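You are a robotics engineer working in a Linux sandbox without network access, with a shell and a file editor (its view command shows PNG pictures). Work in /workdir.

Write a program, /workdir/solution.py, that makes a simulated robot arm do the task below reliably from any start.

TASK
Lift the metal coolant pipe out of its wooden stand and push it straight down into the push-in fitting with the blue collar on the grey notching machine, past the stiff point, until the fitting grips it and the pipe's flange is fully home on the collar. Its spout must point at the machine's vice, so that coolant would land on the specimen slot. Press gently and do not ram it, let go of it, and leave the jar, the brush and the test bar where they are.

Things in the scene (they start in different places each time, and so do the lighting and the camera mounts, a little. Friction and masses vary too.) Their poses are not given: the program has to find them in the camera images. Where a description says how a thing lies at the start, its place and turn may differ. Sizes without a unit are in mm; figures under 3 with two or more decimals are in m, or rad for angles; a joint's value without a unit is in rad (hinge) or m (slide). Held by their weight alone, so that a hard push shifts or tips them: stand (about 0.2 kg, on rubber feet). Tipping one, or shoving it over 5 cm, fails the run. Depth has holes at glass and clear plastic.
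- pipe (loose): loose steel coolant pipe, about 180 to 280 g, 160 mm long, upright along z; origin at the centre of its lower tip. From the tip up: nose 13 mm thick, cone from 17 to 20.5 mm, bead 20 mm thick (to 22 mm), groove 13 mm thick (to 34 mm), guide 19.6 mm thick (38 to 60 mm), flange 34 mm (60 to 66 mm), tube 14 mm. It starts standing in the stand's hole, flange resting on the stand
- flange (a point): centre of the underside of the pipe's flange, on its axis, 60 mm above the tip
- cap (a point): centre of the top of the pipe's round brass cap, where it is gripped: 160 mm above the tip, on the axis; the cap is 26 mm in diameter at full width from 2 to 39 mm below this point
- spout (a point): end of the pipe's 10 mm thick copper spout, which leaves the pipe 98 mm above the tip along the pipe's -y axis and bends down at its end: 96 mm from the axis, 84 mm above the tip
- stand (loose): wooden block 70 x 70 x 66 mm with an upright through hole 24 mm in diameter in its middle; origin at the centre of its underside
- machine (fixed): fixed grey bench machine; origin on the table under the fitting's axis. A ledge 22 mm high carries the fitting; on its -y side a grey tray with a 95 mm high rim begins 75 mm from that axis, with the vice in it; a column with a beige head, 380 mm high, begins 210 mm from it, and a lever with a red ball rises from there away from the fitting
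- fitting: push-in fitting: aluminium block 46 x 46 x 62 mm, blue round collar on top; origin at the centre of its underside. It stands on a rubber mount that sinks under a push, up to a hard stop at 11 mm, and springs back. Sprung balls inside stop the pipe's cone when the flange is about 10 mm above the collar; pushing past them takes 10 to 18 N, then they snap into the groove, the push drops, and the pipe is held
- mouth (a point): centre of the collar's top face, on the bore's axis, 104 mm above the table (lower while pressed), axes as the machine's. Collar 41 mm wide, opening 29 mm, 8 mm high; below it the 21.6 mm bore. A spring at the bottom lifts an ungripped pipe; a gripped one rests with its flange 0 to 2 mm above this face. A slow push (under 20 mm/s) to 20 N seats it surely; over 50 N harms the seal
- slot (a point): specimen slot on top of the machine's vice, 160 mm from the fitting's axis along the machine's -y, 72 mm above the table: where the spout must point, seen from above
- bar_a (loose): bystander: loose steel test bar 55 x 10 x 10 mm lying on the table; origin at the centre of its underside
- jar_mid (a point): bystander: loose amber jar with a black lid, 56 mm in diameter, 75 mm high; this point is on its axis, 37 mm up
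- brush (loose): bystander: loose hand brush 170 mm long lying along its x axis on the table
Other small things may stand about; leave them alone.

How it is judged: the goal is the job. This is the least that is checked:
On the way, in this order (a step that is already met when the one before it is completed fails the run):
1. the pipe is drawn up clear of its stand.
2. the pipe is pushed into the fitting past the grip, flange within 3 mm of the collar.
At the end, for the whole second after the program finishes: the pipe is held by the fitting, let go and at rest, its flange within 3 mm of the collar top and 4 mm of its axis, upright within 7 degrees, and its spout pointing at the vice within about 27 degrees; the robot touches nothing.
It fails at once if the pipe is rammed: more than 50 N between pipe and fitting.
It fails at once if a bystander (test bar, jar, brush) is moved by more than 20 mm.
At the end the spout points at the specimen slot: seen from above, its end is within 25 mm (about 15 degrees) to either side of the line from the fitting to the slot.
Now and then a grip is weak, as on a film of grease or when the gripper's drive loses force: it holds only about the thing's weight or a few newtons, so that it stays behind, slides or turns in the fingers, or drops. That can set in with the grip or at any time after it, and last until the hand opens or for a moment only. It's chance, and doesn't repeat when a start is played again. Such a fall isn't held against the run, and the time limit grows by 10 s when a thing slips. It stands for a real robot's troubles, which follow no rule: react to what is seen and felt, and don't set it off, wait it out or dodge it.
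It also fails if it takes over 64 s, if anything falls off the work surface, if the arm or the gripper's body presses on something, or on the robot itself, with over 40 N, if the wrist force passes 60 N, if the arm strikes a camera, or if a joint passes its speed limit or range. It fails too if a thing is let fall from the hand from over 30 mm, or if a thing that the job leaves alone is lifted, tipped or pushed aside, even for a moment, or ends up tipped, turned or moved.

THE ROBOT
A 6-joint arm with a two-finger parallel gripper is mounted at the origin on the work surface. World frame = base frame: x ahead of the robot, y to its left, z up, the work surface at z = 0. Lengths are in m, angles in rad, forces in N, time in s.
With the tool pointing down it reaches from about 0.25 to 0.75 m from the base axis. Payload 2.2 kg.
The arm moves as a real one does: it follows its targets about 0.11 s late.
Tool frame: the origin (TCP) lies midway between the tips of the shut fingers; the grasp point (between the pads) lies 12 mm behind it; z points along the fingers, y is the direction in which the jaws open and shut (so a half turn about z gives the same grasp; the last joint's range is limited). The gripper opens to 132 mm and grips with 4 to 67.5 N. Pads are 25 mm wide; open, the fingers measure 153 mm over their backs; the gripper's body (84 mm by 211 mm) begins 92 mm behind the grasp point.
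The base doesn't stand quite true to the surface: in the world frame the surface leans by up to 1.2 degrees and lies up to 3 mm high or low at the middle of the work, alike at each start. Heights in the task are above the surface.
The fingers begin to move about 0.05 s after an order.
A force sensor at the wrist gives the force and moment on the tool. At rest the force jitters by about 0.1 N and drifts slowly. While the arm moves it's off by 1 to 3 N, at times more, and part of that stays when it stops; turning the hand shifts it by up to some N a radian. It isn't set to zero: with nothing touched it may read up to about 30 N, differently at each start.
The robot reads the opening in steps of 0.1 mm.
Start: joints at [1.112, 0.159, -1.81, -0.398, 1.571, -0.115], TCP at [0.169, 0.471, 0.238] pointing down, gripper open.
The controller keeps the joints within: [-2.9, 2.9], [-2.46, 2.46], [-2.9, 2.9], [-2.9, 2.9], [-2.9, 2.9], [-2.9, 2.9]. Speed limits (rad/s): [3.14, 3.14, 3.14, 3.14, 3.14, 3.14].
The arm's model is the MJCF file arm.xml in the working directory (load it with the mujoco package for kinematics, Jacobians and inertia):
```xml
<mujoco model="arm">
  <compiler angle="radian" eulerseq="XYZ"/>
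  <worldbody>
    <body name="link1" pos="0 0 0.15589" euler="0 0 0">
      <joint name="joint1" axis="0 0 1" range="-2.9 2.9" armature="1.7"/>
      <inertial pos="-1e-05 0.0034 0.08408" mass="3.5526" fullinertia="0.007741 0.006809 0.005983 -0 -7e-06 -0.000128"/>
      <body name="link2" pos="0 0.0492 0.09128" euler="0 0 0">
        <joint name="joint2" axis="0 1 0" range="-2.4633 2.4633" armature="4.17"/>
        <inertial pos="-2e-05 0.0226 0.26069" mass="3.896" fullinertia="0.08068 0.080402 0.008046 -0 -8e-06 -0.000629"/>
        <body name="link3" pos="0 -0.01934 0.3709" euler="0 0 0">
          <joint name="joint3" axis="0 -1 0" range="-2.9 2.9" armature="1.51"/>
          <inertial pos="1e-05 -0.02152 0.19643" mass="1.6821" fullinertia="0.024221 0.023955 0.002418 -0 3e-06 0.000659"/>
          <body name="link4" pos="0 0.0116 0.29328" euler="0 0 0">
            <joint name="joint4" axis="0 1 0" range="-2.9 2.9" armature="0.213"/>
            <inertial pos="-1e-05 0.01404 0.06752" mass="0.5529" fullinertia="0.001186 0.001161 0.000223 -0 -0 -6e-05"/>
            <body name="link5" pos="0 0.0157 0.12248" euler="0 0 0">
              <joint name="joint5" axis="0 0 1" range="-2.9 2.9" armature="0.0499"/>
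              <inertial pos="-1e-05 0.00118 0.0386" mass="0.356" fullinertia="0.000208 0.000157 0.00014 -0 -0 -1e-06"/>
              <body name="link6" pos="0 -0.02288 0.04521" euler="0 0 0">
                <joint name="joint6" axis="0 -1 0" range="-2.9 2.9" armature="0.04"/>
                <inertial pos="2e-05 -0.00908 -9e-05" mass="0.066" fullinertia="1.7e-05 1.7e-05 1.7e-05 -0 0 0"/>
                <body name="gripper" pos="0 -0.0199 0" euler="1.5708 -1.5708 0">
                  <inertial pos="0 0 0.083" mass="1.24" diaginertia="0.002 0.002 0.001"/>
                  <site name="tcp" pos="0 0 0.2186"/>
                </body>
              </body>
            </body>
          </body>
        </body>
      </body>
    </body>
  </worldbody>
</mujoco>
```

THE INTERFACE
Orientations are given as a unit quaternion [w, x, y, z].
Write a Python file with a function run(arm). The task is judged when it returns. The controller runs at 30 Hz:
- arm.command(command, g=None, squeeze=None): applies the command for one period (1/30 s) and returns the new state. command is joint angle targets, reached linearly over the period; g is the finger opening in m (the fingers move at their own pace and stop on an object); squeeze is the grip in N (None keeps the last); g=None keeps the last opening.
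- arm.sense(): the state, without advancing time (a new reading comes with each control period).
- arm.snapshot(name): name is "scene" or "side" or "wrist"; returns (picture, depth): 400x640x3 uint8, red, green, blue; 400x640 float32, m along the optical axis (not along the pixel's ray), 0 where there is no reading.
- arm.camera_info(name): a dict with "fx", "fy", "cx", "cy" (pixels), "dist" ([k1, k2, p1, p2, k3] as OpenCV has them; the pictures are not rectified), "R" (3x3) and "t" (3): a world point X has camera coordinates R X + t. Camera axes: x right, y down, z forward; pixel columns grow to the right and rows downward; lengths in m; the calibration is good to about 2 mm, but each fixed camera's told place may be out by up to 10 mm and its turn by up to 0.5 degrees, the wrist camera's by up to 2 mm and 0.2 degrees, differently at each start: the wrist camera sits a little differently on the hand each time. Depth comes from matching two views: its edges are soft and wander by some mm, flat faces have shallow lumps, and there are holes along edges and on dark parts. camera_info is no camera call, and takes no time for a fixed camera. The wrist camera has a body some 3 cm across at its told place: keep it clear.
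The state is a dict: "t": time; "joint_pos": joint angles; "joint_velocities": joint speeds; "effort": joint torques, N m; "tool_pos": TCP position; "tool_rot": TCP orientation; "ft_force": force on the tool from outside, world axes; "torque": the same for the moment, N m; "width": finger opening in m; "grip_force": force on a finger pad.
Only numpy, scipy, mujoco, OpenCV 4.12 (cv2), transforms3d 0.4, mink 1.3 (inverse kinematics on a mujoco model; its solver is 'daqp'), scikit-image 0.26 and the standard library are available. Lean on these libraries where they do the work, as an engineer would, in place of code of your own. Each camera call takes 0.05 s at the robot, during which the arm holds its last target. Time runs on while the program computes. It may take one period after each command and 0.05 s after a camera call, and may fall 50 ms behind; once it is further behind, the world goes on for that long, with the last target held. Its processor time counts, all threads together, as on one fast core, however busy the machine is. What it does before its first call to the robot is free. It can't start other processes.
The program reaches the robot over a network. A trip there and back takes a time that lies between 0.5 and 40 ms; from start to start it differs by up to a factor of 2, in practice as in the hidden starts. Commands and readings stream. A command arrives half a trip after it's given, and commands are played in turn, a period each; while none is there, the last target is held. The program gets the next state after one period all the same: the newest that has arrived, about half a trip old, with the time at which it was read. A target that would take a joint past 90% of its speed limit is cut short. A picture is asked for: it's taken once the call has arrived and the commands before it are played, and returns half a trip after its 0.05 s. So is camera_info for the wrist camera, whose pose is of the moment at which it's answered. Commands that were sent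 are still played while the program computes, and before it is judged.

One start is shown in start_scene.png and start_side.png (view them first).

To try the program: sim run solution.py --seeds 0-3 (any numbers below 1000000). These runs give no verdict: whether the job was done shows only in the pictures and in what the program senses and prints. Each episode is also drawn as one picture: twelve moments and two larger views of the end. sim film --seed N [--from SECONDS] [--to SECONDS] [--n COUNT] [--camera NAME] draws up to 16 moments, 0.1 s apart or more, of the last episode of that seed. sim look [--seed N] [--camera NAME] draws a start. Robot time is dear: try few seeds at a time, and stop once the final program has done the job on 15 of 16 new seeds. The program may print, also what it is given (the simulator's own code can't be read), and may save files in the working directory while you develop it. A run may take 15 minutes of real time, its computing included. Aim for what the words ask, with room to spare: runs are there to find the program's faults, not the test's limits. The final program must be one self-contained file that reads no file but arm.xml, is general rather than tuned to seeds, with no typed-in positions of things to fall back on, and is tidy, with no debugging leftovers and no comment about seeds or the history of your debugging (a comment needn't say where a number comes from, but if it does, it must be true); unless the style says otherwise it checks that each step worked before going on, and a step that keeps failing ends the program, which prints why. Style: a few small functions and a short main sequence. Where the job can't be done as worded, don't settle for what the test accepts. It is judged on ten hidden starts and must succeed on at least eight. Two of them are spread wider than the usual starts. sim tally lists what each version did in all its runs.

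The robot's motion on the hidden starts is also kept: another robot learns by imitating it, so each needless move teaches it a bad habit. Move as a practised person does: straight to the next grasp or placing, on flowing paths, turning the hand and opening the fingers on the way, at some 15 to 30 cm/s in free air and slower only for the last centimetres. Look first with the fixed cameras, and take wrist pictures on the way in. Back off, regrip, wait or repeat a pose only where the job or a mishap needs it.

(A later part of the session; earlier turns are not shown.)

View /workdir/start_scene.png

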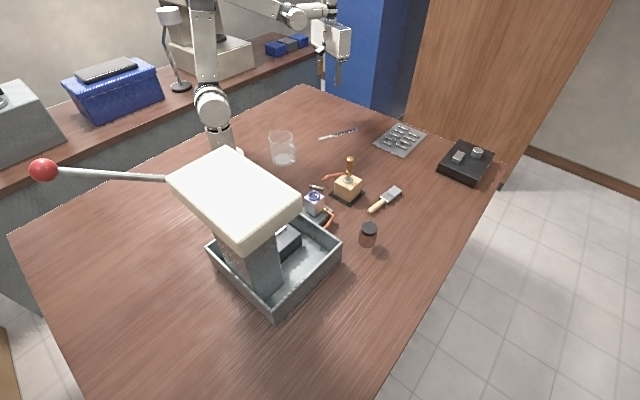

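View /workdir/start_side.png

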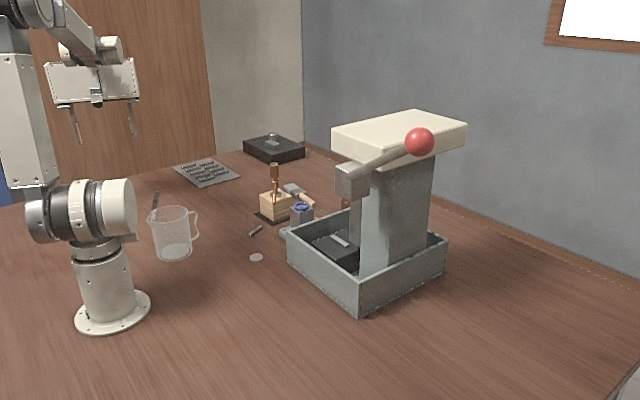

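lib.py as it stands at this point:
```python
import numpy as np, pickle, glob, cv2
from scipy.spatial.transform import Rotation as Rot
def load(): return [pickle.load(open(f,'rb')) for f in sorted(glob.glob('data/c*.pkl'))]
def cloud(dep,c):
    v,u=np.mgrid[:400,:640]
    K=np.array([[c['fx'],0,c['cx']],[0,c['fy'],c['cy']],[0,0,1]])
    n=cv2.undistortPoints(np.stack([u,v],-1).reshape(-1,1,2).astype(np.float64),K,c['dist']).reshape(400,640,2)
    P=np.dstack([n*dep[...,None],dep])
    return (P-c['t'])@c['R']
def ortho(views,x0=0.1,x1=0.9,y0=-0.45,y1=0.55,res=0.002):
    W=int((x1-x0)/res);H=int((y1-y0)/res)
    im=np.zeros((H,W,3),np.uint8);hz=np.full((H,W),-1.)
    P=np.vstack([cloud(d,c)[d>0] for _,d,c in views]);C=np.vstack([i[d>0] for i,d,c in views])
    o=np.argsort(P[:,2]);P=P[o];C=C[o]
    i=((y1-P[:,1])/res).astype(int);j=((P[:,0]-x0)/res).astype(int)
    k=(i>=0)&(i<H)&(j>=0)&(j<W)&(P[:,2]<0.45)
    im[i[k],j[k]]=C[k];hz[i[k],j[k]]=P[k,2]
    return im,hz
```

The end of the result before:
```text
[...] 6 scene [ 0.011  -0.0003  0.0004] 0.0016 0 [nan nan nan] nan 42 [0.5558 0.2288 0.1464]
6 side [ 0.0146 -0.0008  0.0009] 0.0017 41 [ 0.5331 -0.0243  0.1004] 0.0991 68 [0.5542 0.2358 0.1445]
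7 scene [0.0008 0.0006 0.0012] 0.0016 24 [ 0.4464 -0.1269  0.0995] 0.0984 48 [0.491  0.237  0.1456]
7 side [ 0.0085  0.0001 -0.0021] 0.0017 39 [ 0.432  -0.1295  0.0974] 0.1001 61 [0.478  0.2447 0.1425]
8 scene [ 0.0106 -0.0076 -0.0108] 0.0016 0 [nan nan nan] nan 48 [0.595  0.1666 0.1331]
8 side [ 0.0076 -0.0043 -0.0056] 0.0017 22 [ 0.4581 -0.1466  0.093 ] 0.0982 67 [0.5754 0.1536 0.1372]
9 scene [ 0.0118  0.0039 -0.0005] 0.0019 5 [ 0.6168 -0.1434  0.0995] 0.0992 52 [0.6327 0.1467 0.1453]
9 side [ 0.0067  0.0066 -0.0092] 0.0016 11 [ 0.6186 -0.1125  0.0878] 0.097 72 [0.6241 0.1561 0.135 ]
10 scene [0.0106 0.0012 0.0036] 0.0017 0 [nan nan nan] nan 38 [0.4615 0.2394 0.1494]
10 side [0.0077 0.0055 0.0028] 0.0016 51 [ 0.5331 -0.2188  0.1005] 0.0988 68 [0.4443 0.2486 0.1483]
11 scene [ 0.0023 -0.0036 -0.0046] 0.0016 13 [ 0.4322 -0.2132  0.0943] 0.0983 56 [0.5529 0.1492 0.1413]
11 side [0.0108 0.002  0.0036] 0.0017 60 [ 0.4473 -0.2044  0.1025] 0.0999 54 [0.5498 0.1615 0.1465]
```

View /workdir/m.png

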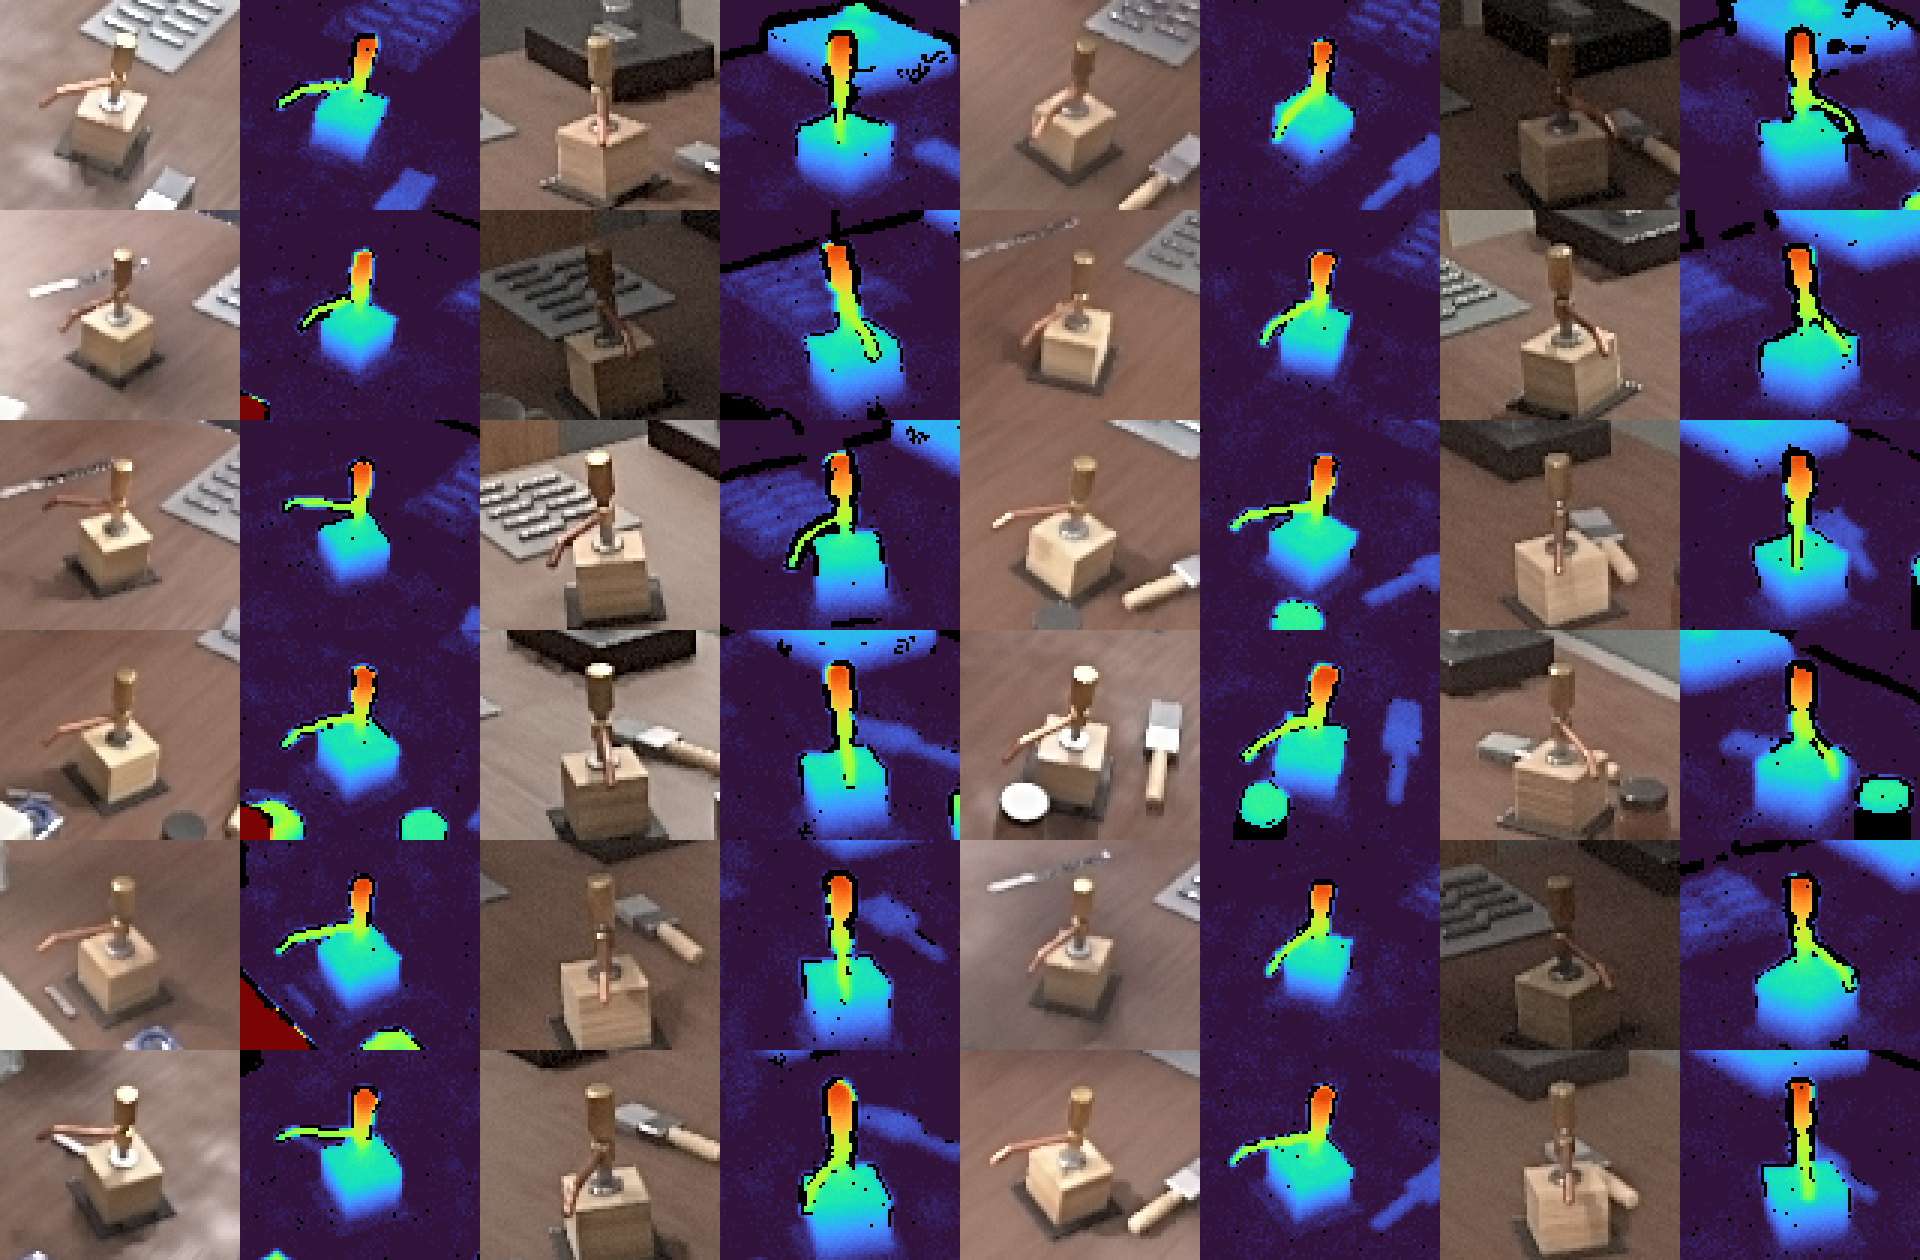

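```bash
cd /workdir; cat > ex.py <<'E'
import numpy as np, pickle, time, cv2, mujoco, mink
from scipy.spatial.transform import Rotation as Rot
model=mujoco.MjModel.from_xml_path('arm.xml');cfg=mink.Configuration(model)
task=mink.FrameTask('tcp','site',1.0,1.0)
def cloud(dep,c):
    v,u=np.mgrid[:400,:640]
    x=(u-c['cx'])/c['fx'];y=(v-c['cy'])/c['fy'];k=1/(1+c['dist'][0]*(x*x+y*y));k=1/(1+c['dist'][0]*(x*x+y*y)*k*k)
    return (np.dstack([x*k*dep,y*k*dep,dep])-c['t'])@c['R']
def down(yaw): return Rot.from_euler('xz',[np.pi,yaw])
def run(arm):
    L=[];pics=[]
    s=arm.sense();cfg.update(s['joint_pos'])
    im,dep=arm.snapshot('side');c=arm.camera_info('side');P=cloud(dep,c);h=P[...,2]
    hsv=cv2.cvtColor(im,cv2.COLOR_RGB2HSV)
    reg=(dep>0)&(P[...,0]>0.25)&(P[...,0]<0.8)&(abs(P[...,1])<0.5)
    b=reg&(hsv[...,0]>100)&(hsv[...,0]<130)&(hsv[...,1]>80)&(abs(h-0.1)<0.03)
    cp=reg&(h>0.125)&(h<0.18)&(hsv[...,0]>8)&(hsv[...,0]<30)&(hsv[...,1]>100)
    cap=np.median(P[cp],0)[:2]+[.005,.008];fit=np.median(P[b],0)[:2]
    cur=[s['tool_pos'].copy(),np.arctan2(*Rot.from_quat(s['tool_rot'],scalar_first=True).as_matrix()[1::-1,0])]
    def cmd(p,yaw,g=None,sq=None):
        task.set_target(mink.SE3.from_rotation_and_translation(mink.SO3(down(yaw).as_quat(scalar_first=True)),p))
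        for _ in range(3): cfg.integrate_inplace(mink.solve_ik(cfg,[task],1.0,'daqp',1e-9),1.0)
        s=arm.command(cfg.q.copy(),g,sq);L.append(dict(s,cmd=p.copy(),q=cfg.q.copy()));cur[:]=[p,yaw];return s
    def move(p,yaw,T,g=None,sq=None):
        p=np.array(p);p0,y0=cur;n=int(T*30)
        for i in range(1,n+1):
            u=i/n;u=u**3*(10-15*u+6*u*u);cmd(p0+(p-p0)*u,y0+(yaw-y0)*u,g,sq)
    def pic(n):
        s0=arm.sense();im,dep=arm.snapshot('wrist');s1=arm.sense();c=arm.camera_info('wrist');pics.append((n,im,dep,c,s0,s1,arm.sense()));return im,dep,c
    move([*cap,0.21],0,2,0.07);pic('hov0');move(cur[0],0,0.3);im,dep,c=pic('hover')
    P=cloud(dep,c);m=(dep>0)&(abs(P[...,2]-0.165)<0.015)&(np.linalg.norm(P[...,:2]-cap,axis=2)<0.04)
    top=np.percentile(P[m][:,2],70);m&=P[...,2]>top-0.003;cap=P[m].mean(0);print(cap,top,fit)
    m=(dep>0)&(abs(P[...,2]-0.1)<0.015)&(abs(np.linalg.norm(P[...,:2]-cap[:2],axis=2)-0.06)<0.02);d=np.median(P[m],0)-cap;yaw=np.arctan2(d[1],d[0])+np.pi/2;print(yaw)
    move([*cap[:2],top-0.032],yaw,1);move(cur[0],yaw,0.3);pic('open');move(cur[0],yaw,0.8,0.0,40);pic('grip')
    z=top-0.032+0.125
    move([*cap[:2],z],yaw,1.2);move(cur[0],yaw,0.3);pic('lift')
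    move([fit[0],fit[1]+0.05,z+0.01],0,1.5);move(cur[0],0,0.3);pic('near')
    move([fit[0],fit[1],z],0,.7);move(cur[0],0,0.3);pic('over')
    pickle.dump((L,pics),open(f'data/e{time.time():.3f}.pkl','wb'))
E
for s in 0 1 9; do sim run ex.py --seeds $s; done
python -c "
from lib import *
rows=[]
for f in sorted(glob.glob('data/e*.pkl')):
  L,p=pickle.load(open(f,'rb'))
  rows.append(np.vstack([x[1][:310] for x in p if x[0] in('hover','grip','lift','near','over')]))
cv2.imwrite('m.png',np.hstack(rows)[...,::-1])"
```

View /workdir/m.png

```text
seed 0: ran (11.03 s)
  peaks (forces smoothed over 0.04 s; joint_speed as a share of its limit): {'wrist_N': 4.63, 'joint_speed': 0.46}
  printed:
    [0.58164415 0.29470309 0.16244739] 0.16278847029728655 [ 0.46868941 -0.08640283]
    -0.5717543377102858
seed 0 drawn, picture: /workdir/pics/film_13_0.png
1 run
seed 1: ran (10.93 s)
  peaks (forces smoothed over 0.04 s; joint_speed as a share of its limit): {'wrist_N': 4.8, 'joint_speed': 0.35}
  printed:
    [0.40467979 0.30478078 0.16201098] 0.1623724046097194 [ 0.45176398 -0.03712836]
    -0.24314365543390415
seed 1 drawn, picture: /workdir/pics/film_14_1.png
1 run
seed 9: ran (10.81 s)
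  peaks (forces smoothed over 0.04 s; joint_speed as a share of its limit): {'wrist_N': 5.05, 'joint_speed': 0.31}
  printed:
    [0.63653689 0.15093845 0.16308494] 0.16346839440904543 [ 0.61577262 -0.11739781]
    -0.30466668267668795
seed 9 drawn, picture: /workdir/pics/film_15_9.png
1 run
```

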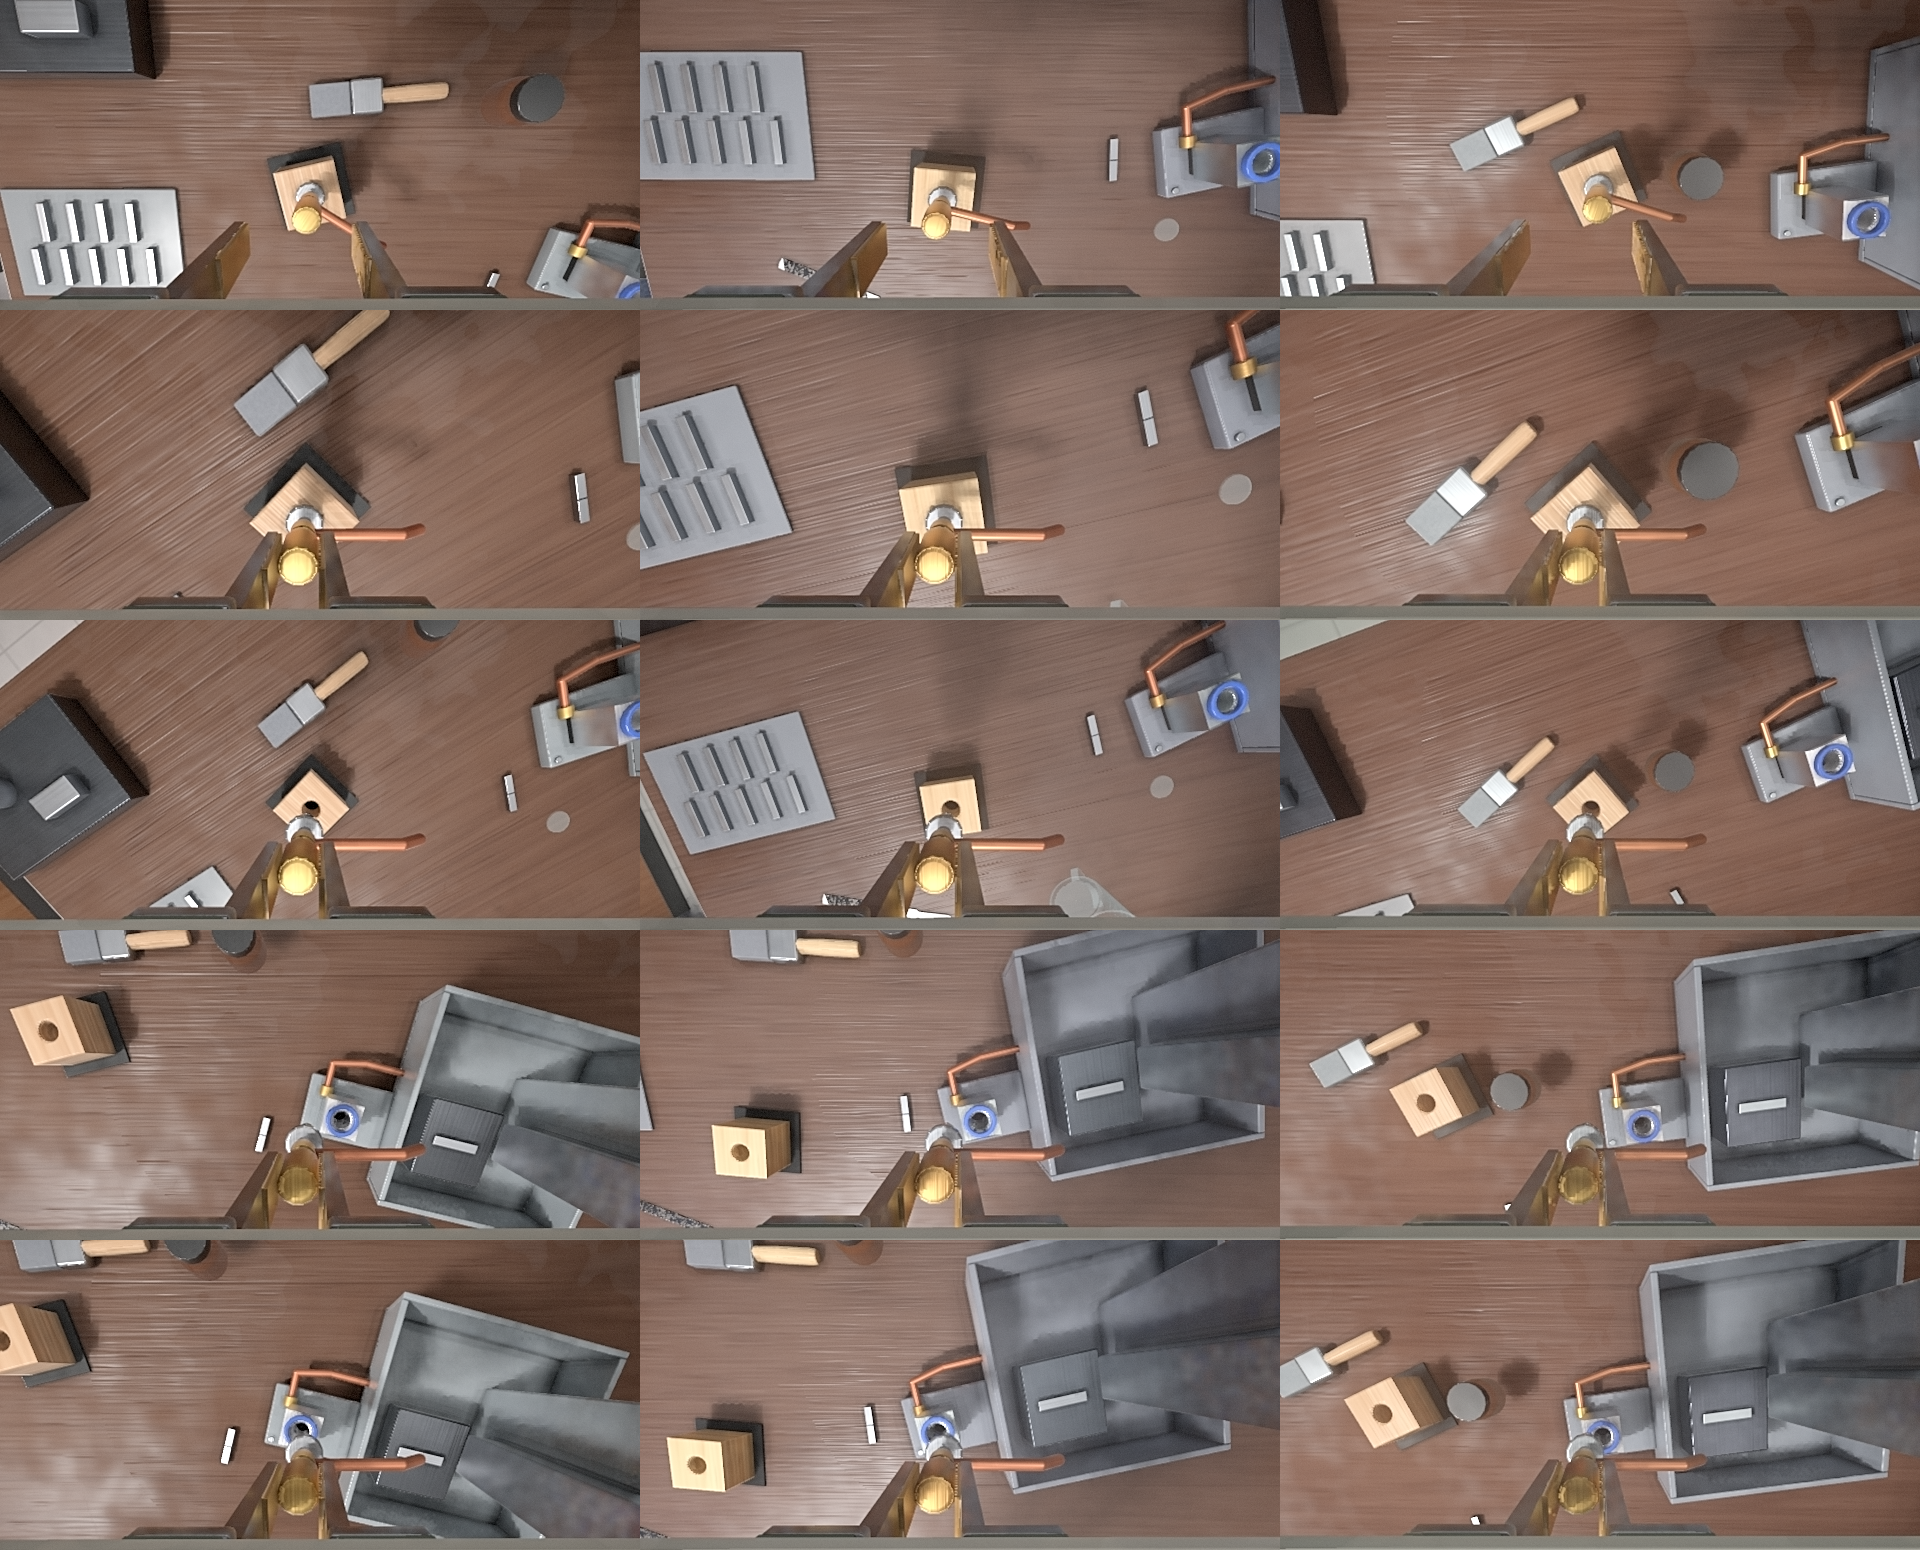

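```bash
cd /workdir; cat > t2.py <<'E'
from lib import *
np.set_printoptions(precision=4,suppress=True,linewidth=200)
rows=[]
for f in sorted(glob.glob('data/e*.pkl')):
  L,p=pickle.load(open(f,'rb'))
  row=[]
  for n,im,dep,c,s0,s1,s2 in p:
    R=Rot.from_quat(s2['tool_rot'],scalar_first=True).as_matrix()
    P=cloud(dep,c)
    m=(dep>0)&(abs(P[...,2])<0.012);Q=P[m][::7];A=np.c_[Q[:,:2]-[.5,0],np.ones(len(Q))];s=np.ones(len(Q),bool)
    for th in(.004,.002,.002): w=np.linalg.lstsq(A[s],Q[s,2],rcond=None)[0];s=abs(Q[:,2]-A@w)<th
    print(n,round(s0['t'],3),round(s1['t'],3),round(s2['t'],3),R.T@(-c['R'].T@c['t']-s2['tool_pos']),w,s2['ft_force'],s2['torque'],s2['width'],s2['grip_force'])
    if n in('hover','grip','over'):
      sl=np.s_[165:295,250:440]
      z=P[...,2]-s2['tool_pos'][2]
      hv=cv2.applyColorMap(np.clip((z+0.18)/0.23*255,0,255).astype(np.uint8),cv2.COLORMAP_TURBO);hv[dep==0]=0
      row.append(np.vstack([cv2.resize(x[sl],None,fx=3,fy=3,interpolation=cv2.INTER_NEAREST) for x in(im[...,::-1],hv)]))
  rows.append(np.hstack(row))
for s in L[::5]: print(round(s['t'],2),(s['tool_pos']-s['cmd'])*1e3,s['ft_force']-L[0]['ft_force'],s['torque']-L[0]['torque'],s['width'],round(s['grip_force'],1))
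cv2.imwrite('m.png',np.vstack(rows[1:]))
E
python t2.py
```

View /workdir/m.png

```text
hov0 2.075 2.175 2.208 [ 0.0676  0.0131 -0.1982] [ 0.0047 -0.0019 -0.0035] [  9.6997  18.6621 -31.9531] [ 0.3147 -0.2655 -0.0465] 0.070035 0.0
hover 2.508 2.6 2.642 [ 0.0676  0.0131 -0.1982] [ 0.0055 -0.0018 -0.0034] [ 10.1196  18.5678 -32.2543] [ 0.3102 -0.2785 -0.036 ] 0.070035 0.0
open 3.942 4.042 4.083 [ 0.0676  0.0131 -0.1983] [ 0.0084 -0.0028 -0.0037] [ 10.0127  17.9158 -31.7292] [ 0.386  -0.1107  0.0627] 0.070035 0.0
grip 4.883 4.975 5.017 [ 0.0676  0.0131 -0.1982] [ 0.0086 -0.0027 -0.0035] [ 10.2499  18.4862 -31.9609] [ 0.5249 -0.1699  0.0697] 0.0252 39.98516937590466
lift 6.517 6.608 6.65 [ 0.0676  0.0131 -0.1982] [ 0.0094 -0.0025 -0.0033] [ 10.2627  17.9123 -34.274 ] [ 0.3892 -0.1296  0.064 ] 0.0252 39.98337227458251
near 8.45 8.55 8.583 [ 0.0676  0.0131 -0.1982] [ 0.0041 -0.0021 -0.0036] [ 10.2261  18.5743 -33.9269] [ 0.3284 -0.2699 -0.0464] 0.0252 39.98284098961449
over 9.583 9.675 9.717 [ 0.0676  0.0131 -0.1982] [ 0.0037 -0.0019 -0.0035] [ 10.2509  18.2902 -34.3097] [ 0.3119 -0.2683 -0.0438] 0.0252 39.98271064981964
hov0 2.067 2.158 2.192 [ 0.0676  0.0131 -0.1982] [ 0.007  -0.004  -0.0017] [  2.1881 -17.648   -8.4355] [-0.0701  0.1195 -0.273 ] 0.070035 0.0
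hover 2.492 2.575 2.608 [ 0.0676  0.0131 -0.1982] [ 0.0072 -0.0039 -0.0015] [  2.05   -17.3656  -8.4794] [-0.0775  0.1061 -0.2691] 0.070035 0.0
open 3.908 4.0 4.033 [ 0.0676  0.0131 -0.1982] [ 0.0067 -0.0036 -0.002 ] [  2.102  -17.6738  -8.2265] [-0.0291  0.1054 -0.2336] 0.070035 0.0
grip 4.833 4.917 4.958 [ 0.0676  0.0131 -0.1982] [ 0.0071 -0.0035 -0.0019] [  0.9144 -19.8792  -5.9092] [-0.6672  0.316  -0.2435] 0.0252 39.980959202803206
lift 6.458 6.542 6.575 [ 0.0676  0.0131 -0.1982] [ 0.0079 -0.0035 -0.001 ] [  2.0373 -17.3312 -10.7069] [-0.025   0.0888 -0.2258] 0.0252 39.95492369227577
near 8.375 8.458 8.5 [ 0.0676  0.0131 -0.1982] [ 0.0051 -0.0042 -0.0021] [  2.5445 -17.6755 -10.6551] [-0.0706  0.1169 -0.2701] 0.0252 39.95475649338914
over 9.5 9.583 9.617 [ 0.0676  0.0131 -0.1982] [ 0.0054 -0.004  -0.0021] [  2.3504 -17.2841 -10.6777] [-0.0569  0.1107 -0.2645] 0.0252 39.95496656658361
hov0 2.067 2.142 2.167 [ 0.0676  0.0131 -0.1982] [ 0.0074 -0.0056 -0.0036] [-10.0569  -6.9383 -14.4266] [-0.156  -0.2916  0.2228] 0.070035 0.0
hover 2.467 2.542 2.567 [ 0.0676  0.0131 -0.1982] [ 0.0084 -0.0055 -0.0033] [-10.4523  -6.7741 -14.4234] [-0.1441 -0.2884  0.2218] 0.070035 0.0
open 3.867 3.942 3.967 [ 0.0676  0.0131 -0.1982] [ 0.0083 -0.0063 -0.0032] [-10.0227  -7.0172 -14.559 ] [-0.2057 -0.2217  0.2356] 0.070035 0.0
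grip 4.767 4.842 4.875 [ 0.0676  0.0131 -0.1982] [ 0.0086 -0.0063 -0.0032] [ -9.9422  -5.7586 -14.4336] [ 0.1536 -0.271   0.2388] 0.025095000000000003 40.00022076052119
lift 6.375 6.458 6.483 [ 0.0676  0.0131 -0.1982] [ 0.0093 -0.0062 -0.003 ] [ -9.7795  -7.2943 -17.1275] [-0.2021 -0.2312  0.2349] 0.025095000000000003 39.99454198753483
near 8.283 8.367 8.392 [ 0.0676  0.0131 -0.1982] [ 0.0075 -0.0052 -0.0039] [-10.5976  -6.9693 -17.1384] [-0.1328 -0.2871  0.2431] 0.025095000000000003 39.9945649505662
over 9.392 9.475 9.5 [ 0.0676  0.0131 -0.1982] [ 0.0079 -0.0052 -0.0039] [-10.4203  -7.1558 -17.1825] [-0.1537 -0.2847  0.2136] 0.025095000000000003 39.994635089960866
0.1 [-0.018   0.013  -0.0031] [0. 0. 0.] [0. 0. 0.] 0.132405 0.0
0.27 [-3.942   2.6341  0.2288] [-0.1062 -0.1706  0.0512] [ 0.0166  0.0059 -0.0129] 0.10836 0.0
0.43 [-15.5556  10.0452  -0.6331] [-1.7239  0.0024 -0.6039] [ 0.0548  0.0662 -0.0093] 0.072765 0.0
0.6 [-28.6952  19.0473   0.7471] [-1.4922  1.0591  1.089 ] [0.0446 0.0523 0.0051] 0.070035 0.0
0.77 [-41.9473  28.2058   1.7461] [-1.9607  0.7678  0.0521] [0.0233 0.0499 0.0371] 0.070035 0.0
0.93 [-51.9454  35.125    4.0528] [0.3597 0.3792 0.4912] [-0.0166 -0.0043  0.0587] 0.070035 0.0
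1.1 [-59.2463  36.6207   3.361 ] [-1.4921 -0.7353  0.2878] [-0.1218 -0.008   0.0937] 0.070035 0.0
1.27 [-56.8383  36.818    4.5412] [-0.3959 -0.9481 -1.6216] [-0.1865 -0.0461  0.1418] 0.070035 0.0
1.43 [-48.3345  32.3025   5.131 ] [-0.881  -0.0798 -0.2417] [-0.2579 -0.0601  0.1638] 0.070035 0.0
1.6 [-36.2338  23.8911   4.3984] [ 0.5279 -2.2129 -0.2435] [-0.3213 -0.074   0.1741] 0.070035 0.0
1.77 [-21.9718  13.9509   3.371 ] [ 0.9691 -1.9024 -0.448 ] [-0.3379 -0.0627  0.2006] 0.070035 0.0
1.93 [-9.0282  4.9798  2.3203] [ 0.5188 -1.4654 -0.6566] [-0.3481 -0.0342  0.1943] 0.070035 0.0
2.2 [-0.7103  0.0885  0.6796] [-0.316  -0.2394 -0.3507] [-0.3137  0.018   0.203 ] 0.070035 0.0
2.37 [-0.3581  0.1415  0.3208] [-0.456  -0.5677 -0.2216] [-0.318   0.0202  0.2035] 0.070035 0.0
2.63 [-0.1378  0.2121  0.2604] [-0.6087 -0.1024 -0.1618] [-0.3141  0.0276  0.2027] 0.070035 0.0
2.8 [-0.7761  1.1692  6.0991] [-0.4755 -0.2322  0.3803] [-0.3131  0.0375  0.2053] 0.070035 0.0
2.97 [ 0.5967  2.501  17.4594] [-0.1281 -0.4561  0.8009] [-0.3198  0.0205  0.2136] 0.070035 0.0
3.13 [-0.5482  2.8442 20.3905] [-0.4309 -0.366   0.284 ] [-0.3349  0.0562  0.2079] 0.070035 0.0
3.3 [-0.4738  2.2299 16.4361] [ 0.1879 -0.4884  0.2385] [-0.3529  0.0624  0.2146] 0.070035 0.0
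3.47 [-0.0225  0.825   7.0906] [-1.1997 -0.7227 -1.9315] [-0.3757  0.0724  0.2019] 0.070035 0.0
3.63 [ 0.2714 -0.0254  0.8145] [-0.5153 -0.2289 -0.0711] [-0.3745  0.0952  0.2042] 0.070035 0.0
3.8 [ 0.4139 -0.0155  0.4927] [-0.4889 -0.396  -0.3245] [-0.3728  0.0923  0.2055] 0.070035 0.0
4.07 [ 0.1148 -0.0612  0.1211] [-0.4481 -0.0538 -0.2578] [-0.37    0.0965  0.1982] 0.06793500000000001 0.0
4.23 [ 0.0593 -0.0668  0.06  ] [-0.3238 -0.4288 -0.3778] [-0.3639  0.0918  0.2143] 0.027825000000000003 0.2
4.4 [0.1273 0.0654 0.1141] [-0.4145  1.3947 -0.5399] [-0.0032  0.0279  0.2076] 0.025095000000000003 40.0
4.57 [0.1295 0.0599 0.1109] [-0.2804  0.9675 -0.5048] [-0.0256  0.0318  0.1963] 0.025095000000000003 40.0
4.73 [0.1287 0.0635 0.1126] [-0.4769  0.8863 -0.2646] [-0.011   0.0242  0.2105] 0.025095000000000003 40.0
5.01 [ 0.1322  0.0596 -1.3286] [-0.4185  1.1437 -0.2314] [-0.0233  0.0402  0.2046] 0.025095000000000003 40.0
5.17 [ -0.3666   0.0519 -12.8929] [1.5494 2.3436 4.6185] [ 0.3064 -0.5568  0.192 ] 0.025095000000000003 40.0
5.34 [ -3.9531  -0.6013 -27.4875] [ 0.0733 -0.5647 -4.4215] [-0.3158  0.0591  0.2033] 0.025095000000000003 40.0
5.51 [ -2.3784  -0.401  -30.6933] [-1.2308 -0.0568 -2.5197] [-0.3787  0.0511  0.2079] 0.025095000000000003 40.0
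5.67 [ -1.8083  -0.3113 -28.4588] [-0.7237 -1.4044 -2.865 ] [-0.362   0.0671  0.205 ] 0.025095000000000003 40.0
5.84 [ -1.1698  -0.2094 -19.5692] [-0.4573  0.068  -2.7748] [-0.36    0.0633  0.2111] 0.025095000000000003 40.0
6.01 [-0.8556 -0.1724 -8.8924] [ 0.0307 -0.1395 -2.6211] [-0.3691  0.0825  0.2142] 0.025095000000000003 40.0
6.17 [-0.4178 -0.1075 -2.3704] [-0.5562 -0.6124 -2.7696] [-0.3721  0.0671  0.2124] 0.025095000000000003 40.0
6.34 [-0.4518 -0.1112 -1.4019] [-0.6964 -0.6034 -3.2927] [-0.3688  0.0789  0.2118] 0.025095000000000003 40.0
6.62 [ 0.0199  1.2753 -0.3559] [-0.345  -0.3283 -3.197 ] [-0.364   0.0807  0.2068] 0.025095000000000003 40.0
6.78 [ 1.6108 10.1978  1.0351] [-0.5687  0.3083 -3.7926] [-0.2715  0.0899  0.2117] 0.025095000000000003 40.0
6.95 [ 2.053  21.4301  0.6308] [-0.5564  0.3657 -2.8635] [-0.2776  0.0914  0.2091] 0.025095000000000003 40.0
7.12 [ 2.8639 31.0683 -0.2232] [-0.2344 -0.0981 -3.9203] [-0.2759  0.0602  0.2169] 0.025095000000000003 40.0
7.28 [ 3.3723 35.3874 -0.2453] [-0.4631 -1.2298 -3.5406] [-0.3093  0.0295  0.209 ] 0.025095000000000003 40.0
7.45 [ 3.1778 32.8477  0.0212] [-0.7974 -0.6555 -1.627 ] [-0.3626  0.0417  0.2102] 0.025095000000000003 40.0
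7.62 [ 2.4554 24.2055  0.585 ] [-1.5088 -0.4126 -2.6865] [-0.4028  0.0462  0.2231] 0.025095000000000003 40.0
7.78 [ 1.8189 12.2303  1.4714] [-1.0256 -0.9637 -2.9996] [-0.4189  0.0252  0.2077] 0.025095000000000003 40.0
7.95 [0.8726 2.259  1.5384] [-0.1886 -0.9184 -2.8702] [-0.3942  0.0333  0.1972] 0.025095000000000003 40.0
8.12 [ 0.4904 -0.0424  1.3434] [-0.5768 -0.6214 -2.8174] [-0.3059  0.013   0.2042] 0.025095000000000003 40.0
8.28 [-0.0022  0.0587  0.6188] [-0.4902 -0.3995 -2.7449] [-0.3173  0.0321  0.2041] 0.025095000000000003 40.0
8.56 [-0.1161  4.6223  1.3608] [-0.7011  0.3843 -3.0741] [-0.2079  0.0181  0.2007] 0.025095000000000003 40.0
8.72 [-0.6665 15.2745  5.0927] [-0.7156  0.8986 -2.6455] [-0.1987  0.0347  0.2021] 0.025095000000000003 40.0
8.89 [-0.6844 15.1372  5.0649] [ 1.0467  0.1952 -2.4583] [-0.319   0.0253  0.187 ] 0.025095000000000003 40.0
9.06 [-1.8447  4.4642 -0.6766] [-1.0006 -1.3634 -3.861 ] [-0.4122  0.025   0.212 ] 0.025095000000000003 40.0
9.22 [-1.6713 -0.1024 -2.0706] [-0.3809 -0.5385 -2.4707] [-0.3294  0.0348  0.2044] 0.025095000000000003 40.0
9.39 [-0.5375 -0.4017 -0.5458] [-0.3776 -0.1484 -3.1318] [-0.3054  0.0075  0.1934] 0.025095000000000003 40.0
```

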